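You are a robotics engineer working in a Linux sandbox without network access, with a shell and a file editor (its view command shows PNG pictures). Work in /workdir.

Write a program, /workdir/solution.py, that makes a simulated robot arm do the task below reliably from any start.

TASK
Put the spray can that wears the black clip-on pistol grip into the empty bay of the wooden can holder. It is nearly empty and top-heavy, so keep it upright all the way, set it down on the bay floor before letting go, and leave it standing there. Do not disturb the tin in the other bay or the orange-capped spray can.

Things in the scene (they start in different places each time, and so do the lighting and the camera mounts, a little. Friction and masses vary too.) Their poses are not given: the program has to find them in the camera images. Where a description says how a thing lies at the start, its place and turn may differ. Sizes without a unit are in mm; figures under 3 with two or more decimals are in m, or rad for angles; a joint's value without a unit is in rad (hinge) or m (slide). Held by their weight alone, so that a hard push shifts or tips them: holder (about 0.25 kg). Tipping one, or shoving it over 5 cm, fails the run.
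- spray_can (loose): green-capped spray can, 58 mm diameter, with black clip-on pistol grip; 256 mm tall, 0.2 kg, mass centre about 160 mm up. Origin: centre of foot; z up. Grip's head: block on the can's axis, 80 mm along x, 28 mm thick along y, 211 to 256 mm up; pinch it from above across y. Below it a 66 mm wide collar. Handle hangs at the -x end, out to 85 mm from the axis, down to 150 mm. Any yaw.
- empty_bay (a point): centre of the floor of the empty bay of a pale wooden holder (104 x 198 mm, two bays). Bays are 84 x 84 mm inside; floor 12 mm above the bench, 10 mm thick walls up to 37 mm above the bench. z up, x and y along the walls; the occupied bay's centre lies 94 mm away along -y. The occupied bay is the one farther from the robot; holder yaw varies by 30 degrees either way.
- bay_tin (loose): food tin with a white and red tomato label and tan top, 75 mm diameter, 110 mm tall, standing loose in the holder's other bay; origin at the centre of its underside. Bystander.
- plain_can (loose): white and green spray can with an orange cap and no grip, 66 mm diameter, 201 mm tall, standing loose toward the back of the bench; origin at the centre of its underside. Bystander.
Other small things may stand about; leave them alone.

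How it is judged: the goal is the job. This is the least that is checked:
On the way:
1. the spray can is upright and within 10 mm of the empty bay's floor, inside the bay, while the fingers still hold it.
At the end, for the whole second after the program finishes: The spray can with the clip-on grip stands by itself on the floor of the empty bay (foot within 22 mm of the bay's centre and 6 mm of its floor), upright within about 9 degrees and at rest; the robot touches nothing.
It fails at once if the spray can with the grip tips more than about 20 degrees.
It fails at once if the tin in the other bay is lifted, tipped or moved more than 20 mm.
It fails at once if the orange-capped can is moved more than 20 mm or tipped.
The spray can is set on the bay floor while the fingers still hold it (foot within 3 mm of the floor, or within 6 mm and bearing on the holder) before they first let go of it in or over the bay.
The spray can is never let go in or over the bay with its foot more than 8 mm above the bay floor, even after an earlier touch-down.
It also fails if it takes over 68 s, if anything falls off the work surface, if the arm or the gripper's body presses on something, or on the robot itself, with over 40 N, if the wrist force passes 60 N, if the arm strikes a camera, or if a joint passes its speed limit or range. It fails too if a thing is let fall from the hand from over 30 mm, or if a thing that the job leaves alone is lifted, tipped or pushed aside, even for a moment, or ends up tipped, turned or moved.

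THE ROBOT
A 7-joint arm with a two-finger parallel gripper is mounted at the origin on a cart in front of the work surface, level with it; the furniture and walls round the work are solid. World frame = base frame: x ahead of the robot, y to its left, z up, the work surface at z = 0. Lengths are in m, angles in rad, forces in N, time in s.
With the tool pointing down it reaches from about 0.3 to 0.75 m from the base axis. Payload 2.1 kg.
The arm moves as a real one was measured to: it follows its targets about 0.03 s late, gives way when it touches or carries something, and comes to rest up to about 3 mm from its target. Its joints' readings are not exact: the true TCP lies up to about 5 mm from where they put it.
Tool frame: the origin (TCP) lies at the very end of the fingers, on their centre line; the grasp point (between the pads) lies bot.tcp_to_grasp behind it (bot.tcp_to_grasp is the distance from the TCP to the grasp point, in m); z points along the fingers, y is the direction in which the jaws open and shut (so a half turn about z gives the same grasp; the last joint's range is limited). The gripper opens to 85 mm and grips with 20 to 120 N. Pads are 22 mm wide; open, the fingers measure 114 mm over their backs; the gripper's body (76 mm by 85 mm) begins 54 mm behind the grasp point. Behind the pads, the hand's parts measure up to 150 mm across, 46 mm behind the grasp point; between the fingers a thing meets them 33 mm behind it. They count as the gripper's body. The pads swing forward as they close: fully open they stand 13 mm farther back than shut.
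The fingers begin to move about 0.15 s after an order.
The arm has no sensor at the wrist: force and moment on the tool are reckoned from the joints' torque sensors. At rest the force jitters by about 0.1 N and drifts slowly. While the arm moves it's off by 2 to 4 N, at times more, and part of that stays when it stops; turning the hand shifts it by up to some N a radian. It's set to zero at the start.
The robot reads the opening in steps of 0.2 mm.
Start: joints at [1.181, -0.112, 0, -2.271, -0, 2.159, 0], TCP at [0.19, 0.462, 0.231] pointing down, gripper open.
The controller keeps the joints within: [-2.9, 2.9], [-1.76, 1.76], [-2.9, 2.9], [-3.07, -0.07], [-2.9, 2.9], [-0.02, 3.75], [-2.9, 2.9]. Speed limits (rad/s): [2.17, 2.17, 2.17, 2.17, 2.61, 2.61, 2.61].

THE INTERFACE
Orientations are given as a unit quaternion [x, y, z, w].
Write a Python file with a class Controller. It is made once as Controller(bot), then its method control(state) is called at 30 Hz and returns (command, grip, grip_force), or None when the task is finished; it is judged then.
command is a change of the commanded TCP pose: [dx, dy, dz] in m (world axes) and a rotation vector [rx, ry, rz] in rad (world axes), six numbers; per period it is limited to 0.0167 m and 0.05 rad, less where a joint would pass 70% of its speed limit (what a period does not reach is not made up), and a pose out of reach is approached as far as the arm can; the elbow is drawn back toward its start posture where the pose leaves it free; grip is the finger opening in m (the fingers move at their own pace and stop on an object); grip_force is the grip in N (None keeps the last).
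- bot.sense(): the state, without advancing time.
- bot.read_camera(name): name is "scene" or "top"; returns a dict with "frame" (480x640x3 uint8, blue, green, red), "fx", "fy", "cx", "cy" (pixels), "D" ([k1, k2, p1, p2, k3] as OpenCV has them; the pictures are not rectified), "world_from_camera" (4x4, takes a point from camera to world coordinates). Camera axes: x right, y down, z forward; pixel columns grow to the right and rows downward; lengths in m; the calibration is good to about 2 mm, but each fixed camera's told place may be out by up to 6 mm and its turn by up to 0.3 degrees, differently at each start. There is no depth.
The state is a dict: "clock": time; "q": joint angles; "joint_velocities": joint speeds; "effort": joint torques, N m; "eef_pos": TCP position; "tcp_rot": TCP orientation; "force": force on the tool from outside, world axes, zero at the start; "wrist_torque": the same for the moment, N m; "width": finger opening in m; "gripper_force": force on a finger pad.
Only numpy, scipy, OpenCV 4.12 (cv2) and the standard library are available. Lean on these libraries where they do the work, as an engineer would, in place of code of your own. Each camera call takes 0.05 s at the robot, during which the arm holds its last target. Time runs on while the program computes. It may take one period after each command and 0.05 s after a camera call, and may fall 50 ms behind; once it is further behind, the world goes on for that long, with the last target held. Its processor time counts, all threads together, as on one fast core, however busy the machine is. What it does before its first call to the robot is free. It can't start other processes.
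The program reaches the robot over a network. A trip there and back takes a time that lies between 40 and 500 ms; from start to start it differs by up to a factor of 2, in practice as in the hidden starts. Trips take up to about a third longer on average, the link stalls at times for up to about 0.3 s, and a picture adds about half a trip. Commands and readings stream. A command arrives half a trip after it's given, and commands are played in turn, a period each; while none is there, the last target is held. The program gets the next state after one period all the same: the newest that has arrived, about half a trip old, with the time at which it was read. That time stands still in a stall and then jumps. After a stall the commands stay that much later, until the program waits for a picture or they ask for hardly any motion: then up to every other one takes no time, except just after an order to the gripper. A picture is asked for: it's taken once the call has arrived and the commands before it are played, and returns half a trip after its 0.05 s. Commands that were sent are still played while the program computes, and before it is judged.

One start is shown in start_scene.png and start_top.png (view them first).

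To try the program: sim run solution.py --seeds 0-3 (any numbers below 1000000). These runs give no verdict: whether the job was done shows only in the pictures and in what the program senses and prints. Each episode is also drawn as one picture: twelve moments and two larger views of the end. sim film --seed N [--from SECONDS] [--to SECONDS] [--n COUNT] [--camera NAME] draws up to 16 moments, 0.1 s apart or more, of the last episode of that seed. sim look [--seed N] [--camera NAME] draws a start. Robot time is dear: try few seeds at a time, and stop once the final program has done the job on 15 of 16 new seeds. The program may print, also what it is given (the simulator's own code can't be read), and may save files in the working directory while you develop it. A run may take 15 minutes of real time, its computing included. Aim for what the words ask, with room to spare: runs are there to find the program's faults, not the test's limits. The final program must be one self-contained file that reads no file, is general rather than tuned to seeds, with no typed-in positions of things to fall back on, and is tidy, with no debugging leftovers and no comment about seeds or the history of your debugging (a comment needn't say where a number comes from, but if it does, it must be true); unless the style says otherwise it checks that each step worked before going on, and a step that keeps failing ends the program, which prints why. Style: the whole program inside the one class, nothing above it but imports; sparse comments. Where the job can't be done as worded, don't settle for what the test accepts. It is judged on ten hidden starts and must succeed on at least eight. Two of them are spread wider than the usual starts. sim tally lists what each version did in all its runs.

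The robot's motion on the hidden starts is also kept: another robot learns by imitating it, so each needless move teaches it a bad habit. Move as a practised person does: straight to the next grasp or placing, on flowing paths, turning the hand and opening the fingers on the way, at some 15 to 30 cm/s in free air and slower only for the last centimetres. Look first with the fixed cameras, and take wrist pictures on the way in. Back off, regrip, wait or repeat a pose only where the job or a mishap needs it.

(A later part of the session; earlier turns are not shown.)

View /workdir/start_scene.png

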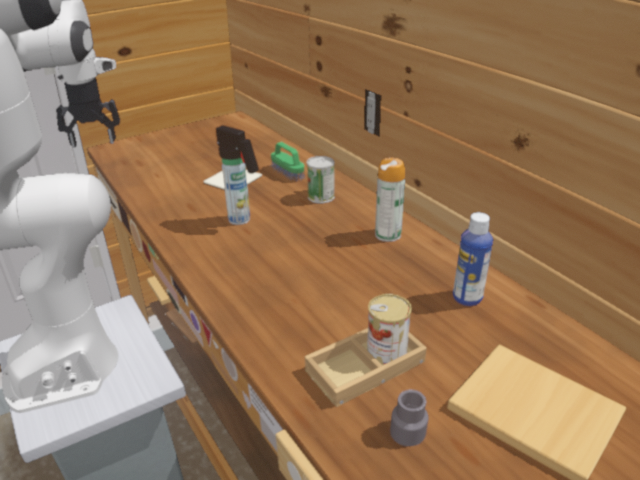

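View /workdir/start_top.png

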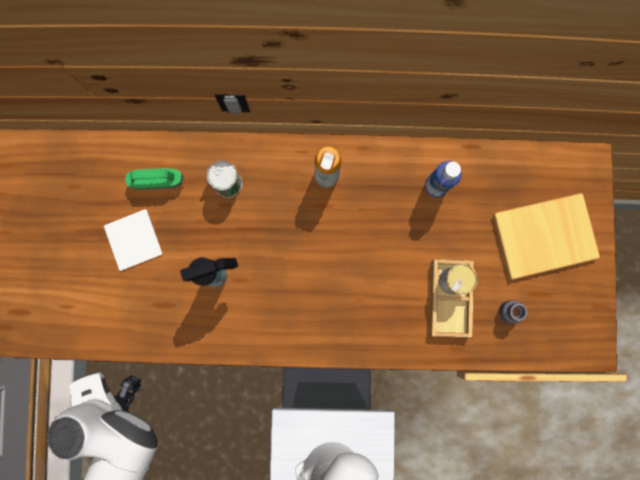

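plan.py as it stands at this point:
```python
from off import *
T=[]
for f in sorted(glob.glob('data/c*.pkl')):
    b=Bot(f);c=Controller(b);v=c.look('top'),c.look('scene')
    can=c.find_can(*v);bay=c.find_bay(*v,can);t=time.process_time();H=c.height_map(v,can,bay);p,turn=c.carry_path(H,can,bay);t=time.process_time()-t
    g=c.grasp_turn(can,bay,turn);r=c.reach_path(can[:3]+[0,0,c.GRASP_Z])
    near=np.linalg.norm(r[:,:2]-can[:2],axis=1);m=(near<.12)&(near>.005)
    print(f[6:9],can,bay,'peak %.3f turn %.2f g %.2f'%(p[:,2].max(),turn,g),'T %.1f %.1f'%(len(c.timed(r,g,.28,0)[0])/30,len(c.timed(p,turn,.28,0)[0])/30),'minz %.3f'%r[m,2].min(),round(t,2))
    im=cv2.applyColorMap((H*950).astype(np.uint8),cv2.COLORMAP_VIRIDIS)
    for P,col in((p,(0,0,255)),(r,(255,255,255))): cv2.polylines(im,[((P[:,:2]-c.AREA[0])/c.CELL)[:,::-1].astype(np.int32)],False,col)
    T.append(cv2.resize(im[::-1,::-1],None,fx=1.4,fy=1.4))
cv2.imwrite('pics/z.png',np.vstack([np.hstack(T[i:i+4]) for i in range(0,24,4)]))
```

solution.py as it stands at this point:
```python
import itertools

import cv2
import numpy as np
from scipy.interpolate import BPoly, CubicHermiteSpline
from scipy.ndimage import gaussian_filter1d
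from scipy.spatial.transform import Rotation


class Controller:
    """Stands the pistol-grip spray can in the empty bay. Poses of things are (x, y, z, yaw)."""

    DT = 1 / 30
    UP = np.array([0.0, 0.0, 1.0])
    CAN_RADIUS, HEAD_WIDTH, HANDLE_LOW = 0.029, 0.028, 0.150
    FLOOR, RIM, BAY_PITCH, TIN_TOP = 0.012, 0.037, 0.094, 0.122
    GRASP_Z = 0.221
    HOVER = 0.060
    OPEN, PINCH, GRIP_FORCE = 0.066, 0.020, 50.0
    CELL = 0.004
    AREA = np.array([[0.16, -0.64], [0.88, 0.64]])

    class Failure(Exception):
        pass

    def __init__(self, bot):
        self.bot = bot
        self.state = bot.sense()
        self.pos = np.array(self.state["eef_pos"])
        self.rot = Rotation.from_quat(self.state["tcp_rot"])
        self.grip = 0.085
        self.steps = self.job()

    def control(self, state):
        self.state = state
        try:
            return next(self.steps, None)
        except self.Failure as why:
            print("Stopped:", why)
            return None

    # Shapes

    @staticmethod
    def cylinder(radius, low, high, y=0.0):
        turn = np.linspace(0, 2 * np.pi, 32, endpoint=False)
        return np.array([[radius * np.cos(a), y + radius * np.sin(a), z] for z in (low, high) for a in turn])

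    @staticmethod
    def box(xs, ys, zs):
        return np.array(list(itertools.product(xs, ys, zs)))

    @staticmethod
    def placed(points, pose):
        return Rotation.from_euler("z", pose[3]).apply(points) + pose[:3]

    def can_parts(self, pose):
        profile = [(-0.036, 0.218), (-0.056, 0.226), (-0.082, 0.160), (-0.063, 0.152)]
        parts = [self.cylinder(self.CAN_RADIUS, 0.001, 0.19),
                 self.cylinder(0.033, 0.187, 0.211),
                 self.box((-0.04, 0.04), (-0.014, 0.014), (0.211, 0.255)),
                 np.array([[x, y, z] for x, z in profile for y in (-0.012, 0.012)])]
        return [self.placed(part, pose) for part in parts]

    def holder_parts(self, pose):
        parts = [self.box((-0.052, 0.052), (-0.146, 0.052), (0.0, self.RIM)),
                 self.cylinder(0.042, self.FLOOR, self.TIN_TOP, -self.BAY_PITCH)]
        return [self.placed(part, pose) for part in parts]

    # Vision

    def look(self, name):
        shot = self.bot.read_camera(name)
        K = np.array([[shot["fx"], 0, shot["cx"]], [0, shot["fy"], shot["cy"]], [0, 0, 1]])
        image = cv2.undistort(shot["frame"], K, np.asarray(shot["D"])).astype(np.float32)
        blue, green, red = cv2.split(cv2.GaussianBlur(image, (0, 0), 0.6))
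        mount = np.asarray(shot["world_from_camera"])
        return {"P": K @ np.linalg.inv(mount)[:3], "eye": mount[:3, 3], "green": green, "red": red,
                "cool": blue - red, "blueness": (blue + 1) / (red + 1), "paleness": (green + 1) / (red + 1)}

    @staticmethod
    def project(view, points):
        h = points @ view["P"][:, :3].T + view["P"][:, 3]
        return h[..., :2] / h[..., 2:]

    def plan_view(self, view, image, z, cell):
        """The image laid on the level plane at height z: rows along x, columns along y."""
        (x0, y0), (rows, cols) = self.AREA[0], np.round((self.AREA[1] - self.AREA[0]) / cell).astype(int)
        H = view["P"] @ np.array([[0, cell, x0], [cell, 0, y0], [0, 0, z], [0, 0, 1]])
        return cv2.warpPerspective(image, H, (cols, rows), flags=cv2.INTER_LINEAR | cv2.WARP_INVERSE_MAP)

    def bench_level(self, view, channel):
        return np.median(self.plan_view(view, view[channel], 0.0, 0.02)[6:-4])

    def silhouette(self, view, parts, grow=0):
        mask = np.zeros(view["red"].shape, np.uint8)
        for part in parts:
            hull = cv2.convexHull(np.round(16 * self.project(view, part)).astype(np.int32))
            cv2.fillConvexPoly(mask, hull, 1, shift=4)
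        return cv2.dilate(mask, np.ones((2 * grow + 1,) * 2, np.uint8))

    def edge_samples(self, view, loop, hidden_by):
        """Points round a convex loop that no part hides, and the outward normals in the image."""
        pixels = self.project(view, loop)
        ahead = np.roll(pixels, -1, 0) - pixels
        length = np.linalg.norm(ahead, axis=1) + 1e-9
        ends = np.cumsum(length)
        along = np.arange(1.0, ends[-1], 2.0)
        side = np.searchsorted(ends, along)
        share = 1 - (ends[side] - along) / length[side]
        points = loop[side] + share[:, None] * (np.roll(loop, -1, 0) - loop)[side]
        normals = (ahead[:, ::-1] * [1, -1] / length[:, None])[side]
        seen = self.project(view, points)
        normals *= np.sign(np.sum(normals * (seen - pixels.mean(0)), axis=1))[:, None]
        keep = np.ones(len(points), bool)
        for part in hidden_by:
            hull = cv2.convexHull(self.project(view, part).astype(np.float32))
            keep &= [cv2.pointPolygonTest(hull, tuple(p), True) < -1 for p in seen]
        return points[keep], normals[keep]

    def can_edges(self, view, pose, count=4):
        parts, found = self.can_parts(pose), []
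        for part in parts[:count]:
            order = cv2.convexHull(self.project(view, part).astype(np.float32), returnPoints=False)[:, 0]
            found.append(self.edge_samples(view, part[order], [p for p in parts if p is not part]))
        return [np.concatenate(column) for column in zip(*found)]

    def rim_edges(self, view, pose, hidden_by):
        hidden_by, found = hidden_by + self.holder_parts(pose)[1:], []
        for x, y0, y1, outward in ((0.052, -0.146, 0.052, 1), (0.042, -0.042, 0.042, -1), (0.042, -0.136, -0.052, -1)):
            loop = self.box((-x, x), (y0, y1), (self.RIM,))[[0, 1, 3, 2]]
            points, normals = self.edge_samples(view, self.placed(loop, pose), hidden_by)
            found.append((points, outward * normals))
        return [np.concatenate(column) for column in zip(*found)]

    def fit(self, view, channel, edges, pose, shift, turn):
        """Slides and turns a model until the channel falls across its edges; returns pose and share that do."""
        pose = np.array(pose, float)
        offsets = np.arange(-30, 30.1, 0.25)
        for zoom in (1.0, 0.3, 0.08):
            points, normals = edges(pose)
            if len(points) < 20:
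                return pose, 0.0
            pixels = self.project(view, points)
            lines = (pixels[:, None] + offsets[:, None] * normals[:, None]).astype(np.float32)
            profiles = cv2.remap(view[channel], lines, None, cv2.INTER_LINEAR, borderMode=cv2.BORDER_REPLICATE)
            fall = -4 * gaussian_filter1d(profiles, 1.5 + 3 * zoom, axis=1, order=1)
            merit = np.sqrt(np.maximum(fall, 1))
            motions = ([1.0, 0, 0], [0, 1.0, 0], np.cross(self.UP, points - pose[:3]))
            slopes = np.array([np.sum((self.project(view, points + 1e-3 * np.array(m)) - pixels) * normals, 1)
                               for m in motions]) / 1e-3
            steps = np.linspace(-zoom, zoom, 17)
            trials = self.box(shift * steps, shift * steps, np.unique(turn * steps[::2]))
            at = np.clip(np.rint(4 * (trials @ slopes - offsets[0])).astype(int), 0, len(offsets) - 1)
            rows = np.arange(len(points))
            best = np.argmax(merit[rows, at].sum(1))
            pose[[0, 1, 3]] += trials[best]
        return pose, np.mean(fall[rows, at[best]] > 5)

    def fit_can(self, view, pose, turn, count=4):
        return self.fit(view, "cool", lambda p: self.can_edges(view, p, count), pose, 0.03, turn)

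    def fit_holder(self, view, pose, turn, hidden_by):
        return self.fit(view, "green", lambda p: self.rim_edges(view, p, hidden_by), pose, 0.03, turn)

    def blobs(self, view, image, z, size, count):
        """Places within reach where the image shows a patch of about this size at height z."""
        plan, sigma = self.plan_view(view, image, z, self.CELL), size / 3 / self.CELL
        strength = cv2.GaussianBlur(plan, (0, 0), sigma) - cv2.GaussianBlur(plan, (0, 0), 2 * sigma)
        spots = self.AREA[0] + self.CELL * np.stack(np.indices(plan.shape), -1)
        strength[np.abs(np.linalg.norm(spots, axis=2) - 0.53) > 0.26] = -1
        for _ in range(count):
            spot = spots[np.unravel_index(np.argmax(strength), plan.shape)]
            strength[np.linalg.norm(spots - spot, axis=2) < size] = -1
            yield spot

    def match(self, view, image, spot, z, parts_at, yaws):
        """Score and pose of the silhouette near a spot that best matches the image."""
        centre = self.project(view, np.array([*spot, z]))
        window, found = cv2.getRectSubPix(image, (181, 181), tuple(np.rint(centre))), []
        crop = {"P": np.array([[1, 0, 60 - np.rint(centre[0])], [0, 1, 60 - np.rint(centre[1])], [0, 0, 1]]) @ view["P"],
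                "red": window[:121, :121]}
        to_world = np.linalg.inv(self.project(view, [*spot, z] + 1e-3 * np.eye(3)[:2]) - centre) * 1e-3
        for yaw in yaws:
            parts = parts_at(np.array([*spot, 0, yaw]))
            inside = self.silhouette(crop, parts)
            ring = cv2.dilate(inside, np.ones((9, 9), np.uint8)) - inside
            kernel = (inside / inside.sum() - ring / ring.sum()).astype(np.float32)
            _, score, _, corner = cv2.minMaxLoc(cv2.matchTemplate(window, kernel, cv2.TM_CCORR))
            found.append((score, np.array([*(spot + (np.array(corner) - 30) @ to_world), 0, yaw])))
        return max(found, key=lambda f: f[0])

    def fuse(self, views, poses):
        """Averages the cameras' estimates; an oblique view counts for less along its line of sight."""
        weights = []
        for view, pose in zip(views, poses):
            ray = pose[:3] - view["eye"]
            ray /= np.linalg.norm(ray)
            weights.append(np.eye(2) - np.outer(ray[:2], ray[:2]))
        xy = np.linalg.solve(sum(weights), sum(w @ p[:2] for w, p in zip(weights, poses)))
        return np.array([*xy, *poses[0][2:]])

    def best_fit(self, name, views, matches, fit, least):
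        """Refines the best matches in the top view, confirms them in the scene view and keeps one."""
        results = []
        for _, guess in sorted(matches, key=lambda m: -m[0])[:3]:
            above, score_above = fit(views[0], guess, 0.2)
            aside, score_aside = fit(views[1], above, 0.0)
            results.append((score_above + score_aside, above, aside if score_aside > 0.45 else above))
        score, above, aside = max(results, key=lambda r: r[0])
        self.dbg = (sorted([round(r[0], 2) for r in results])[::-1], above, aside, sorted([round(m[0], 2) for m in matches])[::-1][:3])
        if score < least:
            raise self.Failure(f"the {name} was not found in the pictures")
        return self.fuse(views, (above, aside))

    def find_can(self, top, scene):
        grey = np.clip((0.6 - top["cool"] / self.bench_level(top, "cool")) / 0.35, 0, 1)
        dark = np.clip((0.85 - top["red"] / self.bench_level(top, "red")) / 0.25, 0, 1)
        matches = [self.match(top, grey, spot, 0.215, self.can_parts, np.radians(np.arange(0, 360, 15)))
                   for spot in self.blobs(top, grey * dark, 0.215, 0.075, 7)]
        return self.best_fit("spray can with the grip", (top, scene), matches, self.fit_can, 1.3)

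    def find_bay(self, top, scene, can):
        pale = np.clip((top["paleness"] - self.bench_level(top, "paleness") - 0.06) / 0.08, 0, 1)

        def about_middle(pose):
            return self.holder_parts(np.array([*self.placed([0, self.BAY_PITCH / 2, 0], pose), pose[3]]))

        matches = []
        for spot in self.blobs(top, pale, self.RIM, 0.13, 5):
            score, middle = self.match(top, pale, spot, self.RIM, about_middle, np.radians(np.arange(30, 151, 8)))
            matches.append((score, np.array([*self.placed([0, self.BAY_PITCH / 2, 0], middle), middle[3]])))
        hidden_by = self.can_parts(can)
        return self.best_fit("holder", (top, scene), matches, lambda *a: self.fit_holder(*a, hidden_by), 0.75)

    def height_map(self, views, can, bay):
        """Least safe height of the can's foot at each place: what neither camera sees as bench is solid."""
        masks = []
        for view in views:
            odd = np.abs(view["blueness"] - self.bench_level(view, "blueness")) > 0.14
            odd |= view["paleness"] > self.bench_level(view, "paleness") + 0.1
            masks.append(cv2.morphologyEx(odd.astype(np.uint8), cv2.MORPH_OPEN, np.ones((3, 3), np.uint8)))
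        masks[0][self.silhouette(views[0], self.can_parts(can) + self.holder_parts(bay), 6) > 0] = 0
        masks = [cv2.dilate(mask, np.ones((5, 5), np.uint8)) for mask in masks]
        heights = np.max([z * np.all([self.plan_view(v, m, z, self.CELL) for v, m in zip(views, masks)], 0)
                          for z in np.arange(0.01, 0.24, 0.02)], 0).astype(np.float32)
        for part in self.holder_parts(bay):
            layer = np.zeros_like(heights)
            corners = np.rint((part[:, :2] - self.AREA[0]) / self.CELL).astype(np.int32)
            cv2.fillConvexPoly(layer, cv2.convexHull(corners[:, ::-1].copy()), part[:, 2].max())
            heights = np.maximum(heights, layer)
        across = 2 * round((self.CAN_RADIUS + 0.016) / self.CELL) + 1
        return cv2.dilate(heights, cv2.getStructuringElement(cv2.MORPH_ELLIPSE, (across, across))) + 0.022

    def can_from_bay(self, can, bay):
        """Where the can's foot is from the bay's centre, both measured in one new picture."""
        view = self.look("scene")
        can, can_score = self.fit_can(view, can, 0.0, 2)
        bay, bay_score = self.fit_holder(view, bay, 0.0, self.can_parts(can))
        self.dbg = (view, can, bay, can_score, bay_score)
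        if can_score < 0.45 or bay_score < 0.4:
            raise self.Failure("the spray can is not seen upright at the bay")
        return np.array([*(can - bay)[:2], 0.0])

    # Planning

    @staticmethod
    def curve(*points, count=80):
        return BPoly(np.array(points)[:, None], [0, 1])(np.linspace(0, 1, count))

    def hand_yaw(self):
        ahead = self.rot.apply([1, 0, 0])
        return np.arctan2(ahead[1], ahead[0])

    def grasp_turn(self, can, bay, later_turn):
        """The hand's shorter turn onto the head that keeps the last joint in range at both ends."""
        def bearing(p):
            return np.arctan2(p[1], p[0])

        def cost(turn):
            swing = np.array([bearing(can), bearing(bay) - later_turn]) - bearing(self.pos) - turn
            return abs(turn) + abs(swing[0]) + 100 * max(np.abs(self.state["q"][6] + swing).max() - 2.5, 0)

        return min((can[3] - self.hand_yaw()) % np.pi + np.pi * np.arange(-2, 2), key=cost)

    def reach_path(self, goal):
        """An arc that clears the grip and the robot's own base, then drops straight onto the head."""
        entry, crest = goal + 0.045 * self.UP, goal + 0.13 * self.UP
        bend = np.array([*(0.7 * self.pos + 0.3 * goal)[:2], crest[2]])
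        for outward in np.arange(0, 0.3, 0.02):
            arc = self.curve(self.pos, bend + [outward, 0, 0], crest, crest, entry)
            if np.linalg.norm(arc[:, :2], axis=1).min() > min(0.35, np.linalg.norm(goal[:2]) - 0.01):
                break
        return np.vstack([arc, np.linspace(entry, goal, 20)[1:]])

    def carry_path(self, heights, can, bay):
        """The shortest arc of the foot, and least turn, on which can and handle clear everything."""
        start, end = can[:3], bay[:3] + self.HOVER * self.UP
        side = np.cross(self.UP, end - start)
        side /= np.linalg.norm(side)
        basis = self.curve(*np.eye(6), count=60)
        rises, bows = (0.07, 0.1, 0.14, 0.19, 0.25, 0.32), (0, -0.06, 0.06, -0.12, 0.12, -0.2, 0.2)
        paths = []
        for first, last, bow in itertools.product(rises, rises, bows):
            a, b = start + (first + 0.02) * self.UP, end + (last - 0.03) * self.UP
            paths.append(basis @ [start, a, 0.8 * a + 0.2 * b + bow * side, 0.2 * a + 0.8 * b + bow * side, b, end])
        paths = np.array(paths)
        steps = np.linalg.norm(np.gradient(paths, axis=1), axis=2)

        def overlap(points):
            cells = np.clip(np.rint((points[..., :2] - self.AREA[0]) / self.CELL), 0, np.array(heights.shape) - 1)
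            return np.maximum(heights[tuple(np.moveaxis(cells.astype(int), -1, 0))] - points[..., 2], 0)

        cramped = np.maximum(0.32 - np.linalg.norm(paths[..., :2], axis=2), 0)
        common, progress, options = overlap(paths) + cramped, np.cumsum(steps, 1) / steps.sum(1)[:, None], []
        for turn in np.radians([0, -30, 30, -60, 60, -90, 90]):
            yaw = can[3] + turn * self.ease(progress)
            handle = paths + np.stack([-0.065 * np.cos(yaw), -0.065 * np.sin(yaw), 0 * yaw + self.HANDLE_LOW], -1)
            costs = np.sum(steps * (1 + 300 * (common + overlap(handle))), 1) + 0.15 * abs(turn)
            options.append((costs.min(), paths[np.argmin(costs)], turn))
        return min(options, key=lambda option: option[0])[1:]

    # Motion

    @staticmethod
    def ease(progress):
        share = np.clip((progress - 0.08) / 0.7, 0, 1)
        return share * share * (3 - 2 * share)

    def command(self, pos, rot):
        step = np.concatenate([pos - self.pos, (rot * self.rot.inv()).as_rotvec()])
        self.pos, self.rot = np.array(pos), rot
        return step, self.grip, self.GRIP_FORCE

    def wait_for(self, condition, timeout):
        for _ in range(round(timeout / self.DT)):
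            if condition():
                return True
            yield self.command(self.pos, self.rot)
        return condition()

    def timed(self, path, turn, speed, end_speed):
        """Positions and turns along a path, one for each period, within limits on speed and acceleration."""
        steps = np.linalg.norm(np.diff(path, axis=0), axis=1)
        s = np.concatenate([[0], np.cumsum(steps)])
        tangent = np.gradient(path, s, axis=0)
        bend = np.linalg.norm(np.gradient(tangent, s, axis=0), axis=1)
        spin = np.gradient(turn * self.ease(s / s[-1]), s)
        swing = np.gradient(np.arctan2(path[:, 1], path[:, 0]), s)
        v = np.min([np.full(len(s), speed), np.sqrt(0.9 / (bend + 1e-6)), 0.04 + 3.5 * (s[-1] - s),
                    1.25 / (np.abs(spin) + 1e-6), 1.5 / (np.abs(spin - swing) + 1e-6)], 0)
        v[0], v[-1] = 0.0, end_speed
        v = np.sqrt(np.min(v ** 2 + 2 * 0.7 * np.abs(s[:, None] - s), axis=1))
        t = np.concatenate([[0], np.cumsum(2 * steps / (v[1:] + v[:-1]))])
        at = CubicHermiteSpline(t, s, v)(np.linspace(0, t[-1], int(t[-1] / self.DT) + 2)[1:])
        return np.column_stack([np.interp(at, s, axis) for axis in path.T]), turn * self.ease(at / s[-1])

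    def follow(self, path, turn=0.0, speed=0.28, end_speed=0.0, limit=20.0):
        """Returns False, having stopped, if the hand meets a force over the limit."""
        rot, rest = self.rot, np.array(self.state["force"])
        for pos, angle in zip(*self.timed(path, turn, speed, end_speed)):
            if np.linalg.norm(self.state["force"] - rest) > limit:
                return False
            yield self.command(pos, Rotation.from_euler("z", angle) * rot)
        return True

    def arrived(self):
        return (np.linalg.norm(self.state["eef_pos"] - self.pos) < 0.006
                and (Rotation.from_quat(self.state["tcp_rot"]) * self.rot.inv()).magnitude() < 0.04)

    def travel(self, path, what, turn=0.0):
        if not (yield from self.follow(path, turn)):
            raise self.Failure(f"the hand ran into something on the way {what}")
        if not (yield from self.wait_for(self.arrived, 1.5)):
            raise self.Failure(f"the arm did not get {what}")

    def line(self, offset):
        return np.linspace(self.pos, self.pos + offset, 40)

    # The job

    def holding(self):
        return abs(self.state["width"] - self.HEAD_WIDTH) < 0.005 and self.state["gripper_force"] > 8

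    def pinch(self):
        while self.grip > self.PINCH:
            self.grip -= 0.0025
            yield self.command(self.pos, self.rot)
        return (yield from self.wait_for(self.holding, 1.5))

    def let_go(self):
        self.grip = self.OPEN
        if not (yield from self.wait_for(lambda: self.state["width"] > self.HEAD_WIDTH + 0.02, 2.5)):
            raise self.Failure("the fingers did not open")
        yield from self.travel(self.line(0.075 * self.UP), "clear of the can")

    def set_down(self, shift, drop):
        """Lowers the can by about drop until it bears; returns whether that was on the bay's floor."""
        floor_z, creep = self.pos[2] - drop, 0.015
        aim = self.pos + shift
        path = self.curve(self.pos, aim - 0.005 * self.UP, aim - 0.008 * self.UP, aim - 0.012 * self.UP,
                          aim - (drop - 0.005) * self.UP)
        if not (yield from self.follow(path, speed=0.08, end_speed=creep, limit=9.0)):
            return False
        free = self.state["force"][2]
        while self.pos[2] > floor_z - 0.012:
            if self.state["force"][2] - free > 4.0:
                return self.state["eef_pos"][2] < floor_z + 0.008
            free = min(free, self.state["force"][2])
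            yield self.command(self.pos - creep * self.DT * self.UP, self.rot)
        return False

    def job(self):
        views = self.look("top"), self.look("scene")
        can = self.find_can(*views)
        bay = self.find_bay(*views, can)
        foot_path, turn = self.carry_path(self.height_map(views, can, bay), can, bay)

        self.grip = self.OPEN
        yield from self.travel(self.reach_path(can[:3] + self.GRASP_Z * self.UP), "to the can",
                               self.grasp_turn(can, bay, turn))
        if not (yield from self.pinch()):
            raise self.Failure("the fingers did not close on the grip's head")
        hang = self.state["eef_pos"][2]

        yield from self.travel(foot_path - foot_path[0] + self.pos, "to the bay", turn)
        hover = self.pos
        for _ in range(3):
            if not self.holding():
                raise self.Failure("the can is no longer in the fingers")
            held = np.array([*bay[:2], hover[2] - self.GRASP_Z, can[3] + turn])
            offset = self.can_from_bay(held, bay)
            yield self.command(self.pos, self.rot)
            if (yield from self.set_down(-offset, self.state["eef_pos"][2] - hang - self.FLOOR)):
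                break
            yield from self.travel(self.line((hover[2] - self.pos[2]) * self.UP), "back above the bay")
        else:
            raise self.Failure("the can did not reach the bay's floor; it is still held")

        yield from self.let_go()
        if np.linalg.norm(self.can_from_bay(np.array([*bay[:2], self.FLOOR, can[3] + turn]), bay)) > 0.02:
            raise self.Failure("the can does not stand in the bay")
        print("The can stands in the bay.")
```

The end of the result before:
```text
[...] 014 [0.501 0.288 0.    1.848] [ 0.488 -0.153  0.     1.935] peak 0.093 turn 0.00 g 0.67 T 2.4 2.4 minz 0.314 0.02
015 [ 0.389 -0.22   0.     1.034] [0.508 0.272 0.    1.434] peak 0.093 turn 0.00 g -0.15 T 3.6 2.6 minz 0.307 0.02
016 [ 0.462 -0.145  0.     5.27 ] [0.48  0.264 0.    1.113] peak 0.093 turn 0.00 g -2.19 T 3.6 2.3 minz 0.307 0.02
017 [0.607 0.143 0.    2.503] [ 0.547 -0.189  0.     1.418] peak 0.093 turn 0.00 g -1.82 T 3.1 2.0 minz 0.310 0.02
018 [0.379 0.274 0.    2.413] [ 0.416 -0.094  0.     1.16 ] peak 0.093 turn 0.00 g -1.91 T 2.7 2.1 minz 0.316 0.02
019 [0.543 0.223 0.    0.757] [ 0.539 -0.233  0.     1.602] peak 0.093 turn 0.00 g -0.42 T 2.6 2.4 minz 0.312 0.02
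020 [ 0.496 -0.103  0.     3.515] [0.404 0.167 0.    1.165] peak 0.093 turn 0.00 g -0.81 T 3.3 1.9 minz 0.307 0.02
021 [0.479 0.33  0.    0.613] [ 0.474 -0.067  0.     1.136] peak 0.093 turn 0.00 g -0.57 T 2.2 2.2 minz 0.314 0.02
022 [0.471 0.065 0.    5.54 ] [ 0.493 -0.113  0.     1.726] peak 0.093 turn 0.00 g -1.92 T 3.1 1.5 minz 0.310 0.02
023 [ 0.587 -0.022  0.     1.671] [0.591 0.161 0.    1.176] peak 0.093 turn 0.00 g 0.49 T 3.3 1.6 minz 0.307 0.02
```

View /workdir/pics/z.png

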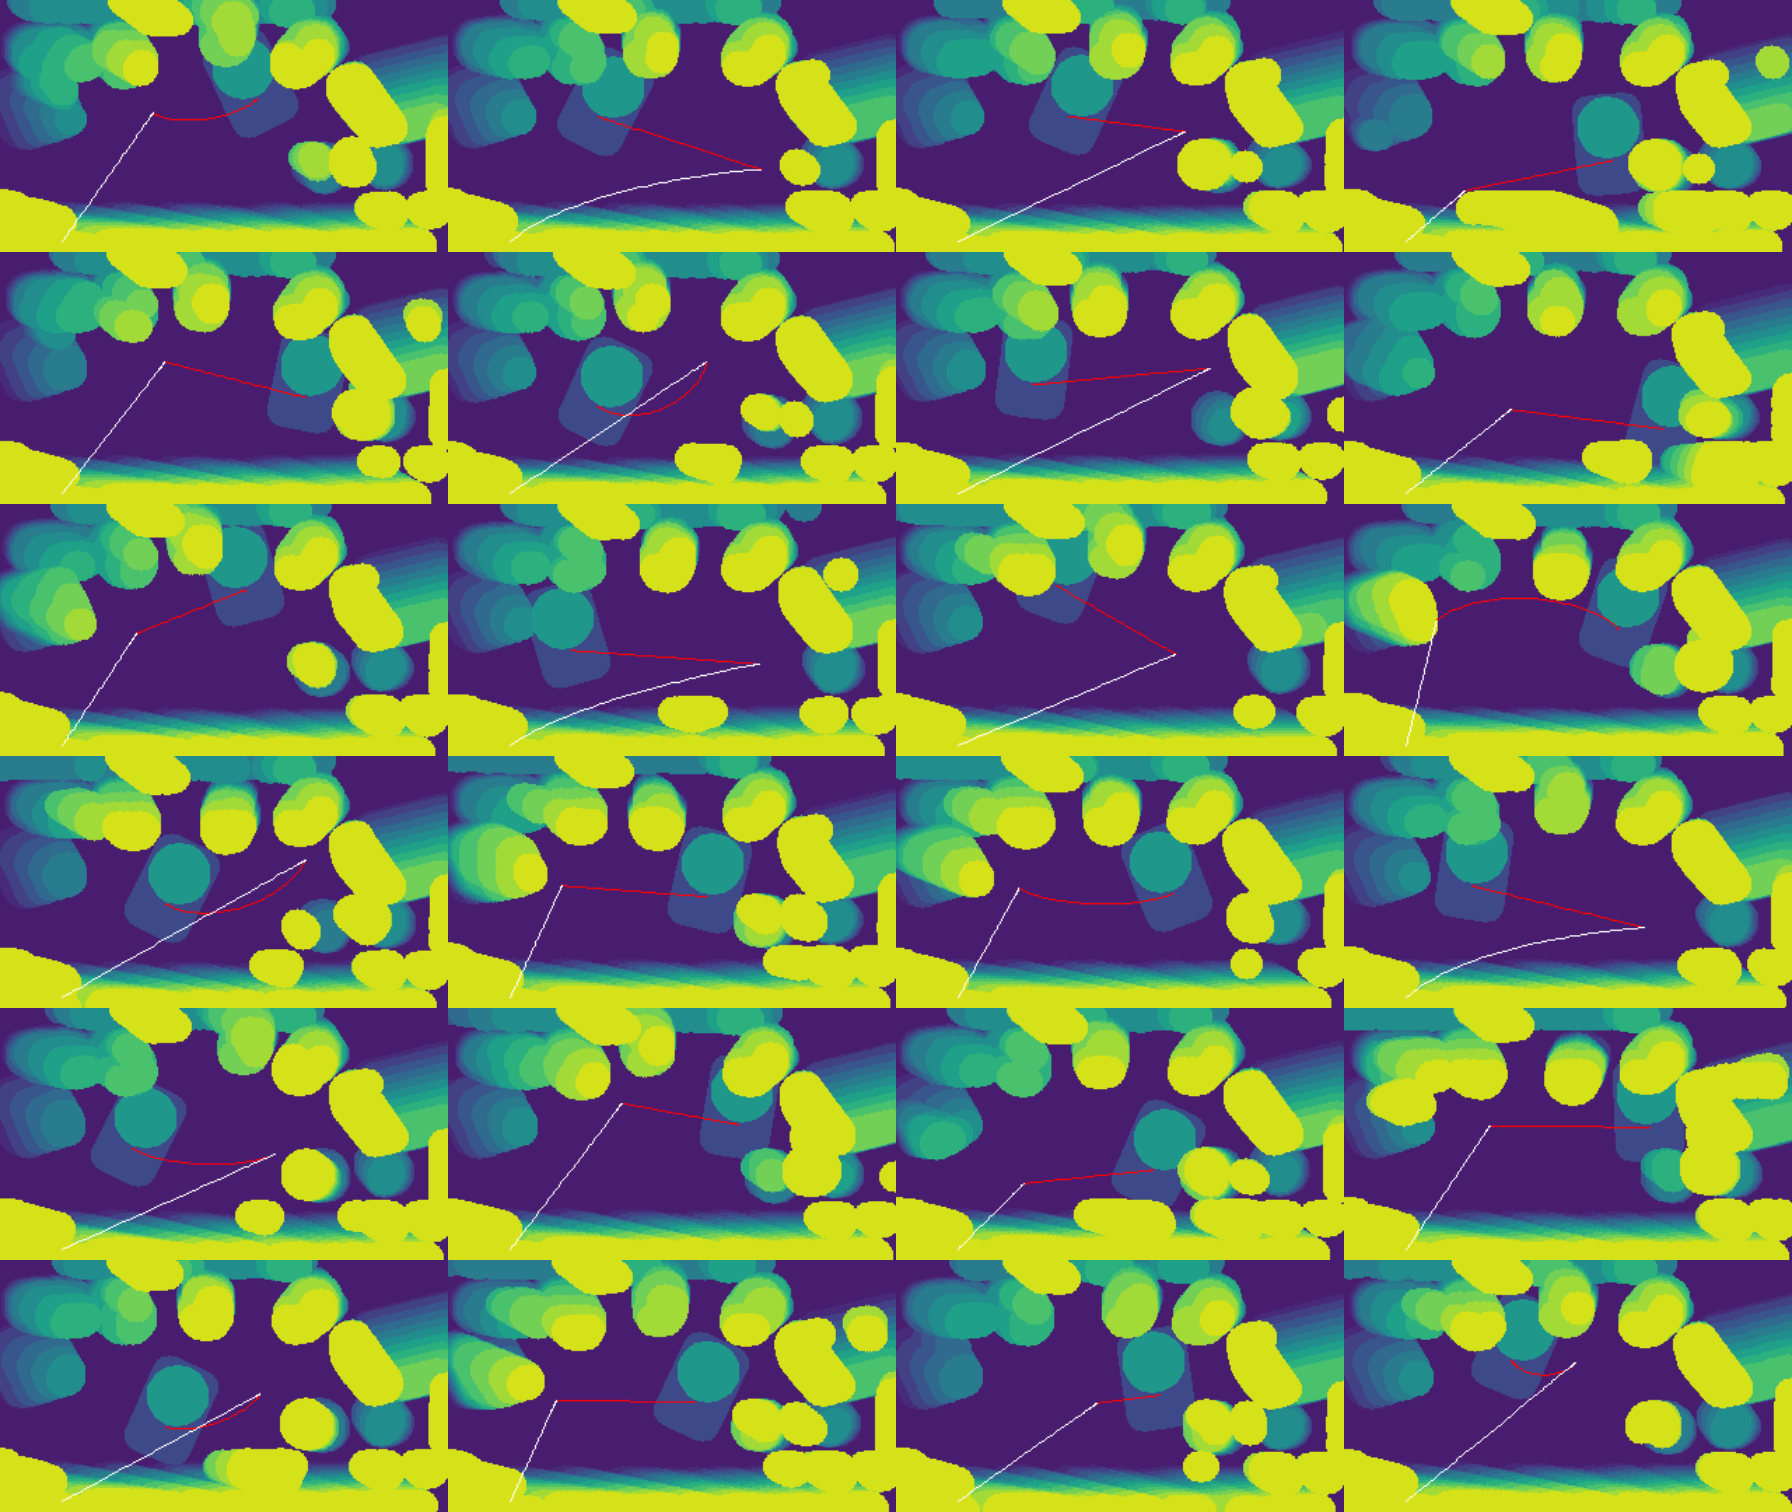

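```bash
cd /workdir; cat > ed.py <<'E'
s=open('solution.py').read()
a=s.index("        heights = np.max([z");b=s.index("        for part in self.holder_parts(bay):\n            layer")
s=s[:a]+'''        solid = [np.all([self.plan_view(v, m, z, self.CELL) for v, m in zip(views, masks)], 0)
                 for z in np.arange(0.01, 0.24, 0.02)]
        heights = 0.02 * np.logical_and.accumulate(solid).sum(0).astype(np.float32)
        heights[heights > 0.15] = 0.24  # a tall can's cap may be the colour of the bench
'''+s[b:]
s=s.replace('''        steps = np.linalg.norm(np.gradient(paths, axis=1), axis=2)
''','''        steps, strides = (np.linalg.norm(np.gradient(p, axis=1), axis=2) for p in (paths, paths[..., :2]))
''')
s=s.replace('''            handle = paths + np.stack([-0.065 * np.cos(yaw), -0.065 * np.sin(yaw), 0 * yaw + self.HANDLE_LOW], -1)
            costs = np.sum(steps * (1 + 300 * (common + overlap(handle))), 1) + 0.15 * abs(turn)
''','''            handle = paths + np.stack([-0.06 * np.cos(yaw), -0.06 * np.sin(yaw), 0 * yaw + self.HANDLE_LOW], -1)
            at_rest = overlap(handle[:, -1] - (self.HOVER - self.FLOOR) * self.UP)
            costs = np.sum(steps + 300 * strides * (common + overlap(handle)), 1) + 10 * at_rest + 0.15 * abs(turn)
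''')
open('solution.py','w').write(s)
E
python3 ed.py; OPENBLAS_NUM_THREADS=1 python3 plan.py | cut -c 58-
cat > wrap.txt <<'E'

import pickle, os, time
_Base = Controller
class Controller(_Base):
    def __init__(s, bot):
        s.log=[]; s.shots=[]; s.ev=[]
        super().__init__(bot)
    def look(s,n):
        v=super().look(n); return v
    def can_from_bay(s,can,bay):
        try:
            r=super().can_from_bay(can,bay)
        finally:
            v,c,b,cs,bs=s.dbg
            s.shots.append((np.dstack([v['cool']+v['red'],v['green'],v['red']]).clip(0,255).astype(np.uint8),s.project(v,s.can_edges(v,c,2)[0]),s.project(v,s.rim_edges(v,b,s.can_parts(c))[0])))
            print('t %.2f off'%s.state['clock'],(1e3*(c-b)[:2]).round(1),'scores %.2f %.2f'%(cs,bs),'bayshift',(1e3*(b-bay)[:2]).round(1))
        return r
    def set_down(s,shift,drop):
        fz=s.pos[2]-drop; r=yield from super().set_down(shift,drop)
        print('set_down',r,'meas-floor %.1f cmd-floor %.1f'%(1e3*(s.state['eef_pos'][2]-fz),1e3*(s.pos[2]-fz)))
        s.ev.append(len(s.log))
        return r
    def control(s,st):
        r=super().control(st)
        s.log.append([st['clock'],*s.pos,*st['eef_pos'],*st['force'],st['width'],st['gripper_force'],s.grip,*st['q'],(Rotation.from_quat(st['tcp_rot'])*s.rot.inv()).magnitude()])
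        if r is None:
            k=len(os.listdir('/workdir/logs'))
            pickle.dump((np.array(s.log),s.shots,s.ev),open(f'/workdir/logs/l{k:03d}.pkl','wb')); print('log',k)
        return r
E
mkdir -p logs; cat solution.py wrap.txt > dev.py; sim run dev.py --seeds 0-1
```

View /workdir/pics/z.png

```text
 ] peak 0.093 turn 0.00 g 1.15 T 2.7 1.9 minz 0.310 0.02
8] peak 0.093 turn 0.00 g -2.07 T 3.8 2.5 minz 0.307 0.02
3] peak 0.093 turn 0.00 g -1.53 T 3.6 2.0 minz 0.307 0.02
6] peak 0.093 turn 0.00 g -1.09 T 2.1 2.3 minz 0.318 0.02
3] peak 0.093 turn 0.00 g -1.76 T 3.0 2.3 minz 0.310 0.02
3] peak 0.093 turn 0.00 g -1.98 T 3.6 2.1 minz 0.307 0.02
3] peak 0.093 turn 0.00 g -1.23 T 3.9 2.6 minz 0.304 0.02
 ] peak 0.093 turn 0.00 g -1.69 T 2.8 2.4 minz 0.312 0.02
9] peak 0.093 turn 0.00 g -1.65 T 2.7 2.0 minz 0.312 0.02
1] peak 0.093 turn 0.00 g -0.31 T 3.7 2.7 minz 0.307 0.02
1] peak 0.093 turn 0.00 g -0.14 T 3.4 2.2 minz 0.307 0.02
9] peak 0.093 turn 0.00 g -0.83 T 2.4 2.6 minz 0.312 0.02
7] peak 0.093 turn 0.00 g -0.11 T 3.9 2.4 minz 0.304 0.02
3] peak 0.093 turn 0.00 g -1.16 T 2.4 2.3 minz 0.314 0.02
5] peak 0.093 turn 0.00 g 0.67 T 2.4 2.4 minz 0.314 0.03
4] peak 0.093 turn 0.00 g -0.15 T 3.6 2.6 minz 0.307 0.02
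3] peak 0.093 turn 0.00 g -2.19 T 3.6 2.3 minz 0.307 0.02
8] peak 0.093 turn 0.00 g -1.82 T 3.1 2.0 minz 0.310 0.02
 ] peak 0.093 turn 0.00 g -1.91 T 2.7 2.1 minz 0.316 0.02
2] peak 0.093 turn 0.00 g -0.42 T 2.6 2.4 minz 0.312 0.02
5] peak 0.093 turn 0.00 g -0.81 T 3.3 1.9 minz 0.307 0.02
6] peak 0.093 turn 0.00 g -0.57 T 2.2 2.2 minz 0.314 0.02
6] peak 0.093 turn 0.00 g -1.92 T 3.1 1.5 minz 0.310 0.03
6] peak 0.093 turn 0.00 g 0.49 T 3.3 1.6 minz 0.307 0.02
seed 0: ran (12.59 s, 0.61 s of it while the program computed)
  peaks (forces smoothed over 0.04 s; joint_speed as a share of its limit): {'wrist_N': 6.55, 'joint_speed': 0.29}
  printed:
    t 8.12 off [2.9 0.3] scores 0.88 0.68 bayshift [1.8 4.7]
    set_down True meas-floor -1.6 cmd-floor -5.0
    t 11.00 off [11.5 21.3] scores 0.92 0.77 bayshift [1.7 4.2]
    Stopped: the can does not stand in the bay
    log 1
seed 1: ran (10.69 s, 0.6 s of it while the program computed)
  peaks (forces smoothed over 0.04 s; joint_speed as a share of its limit): {'wrist_N': 5.14, 'joint_speed': 0.59}
  printed:
    t 6.41 off [1.7 3.4] scores 0.96 0.77 bayshift [ 2.3 -5.5]
    set_down True meas-floor -1.9 cmd-floor -4.5
    t 9.16 off [7.7 9.1] scores 0.93 0.80 bayshift [ 2.  -5.5]
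    The can stands in the bay.
    log 0
seed 0 drawn, picture: /workdir/pics/film_26_0.png
seed 1 drawn, picture: /workdir/pics/film_26_1.png
2 run
```

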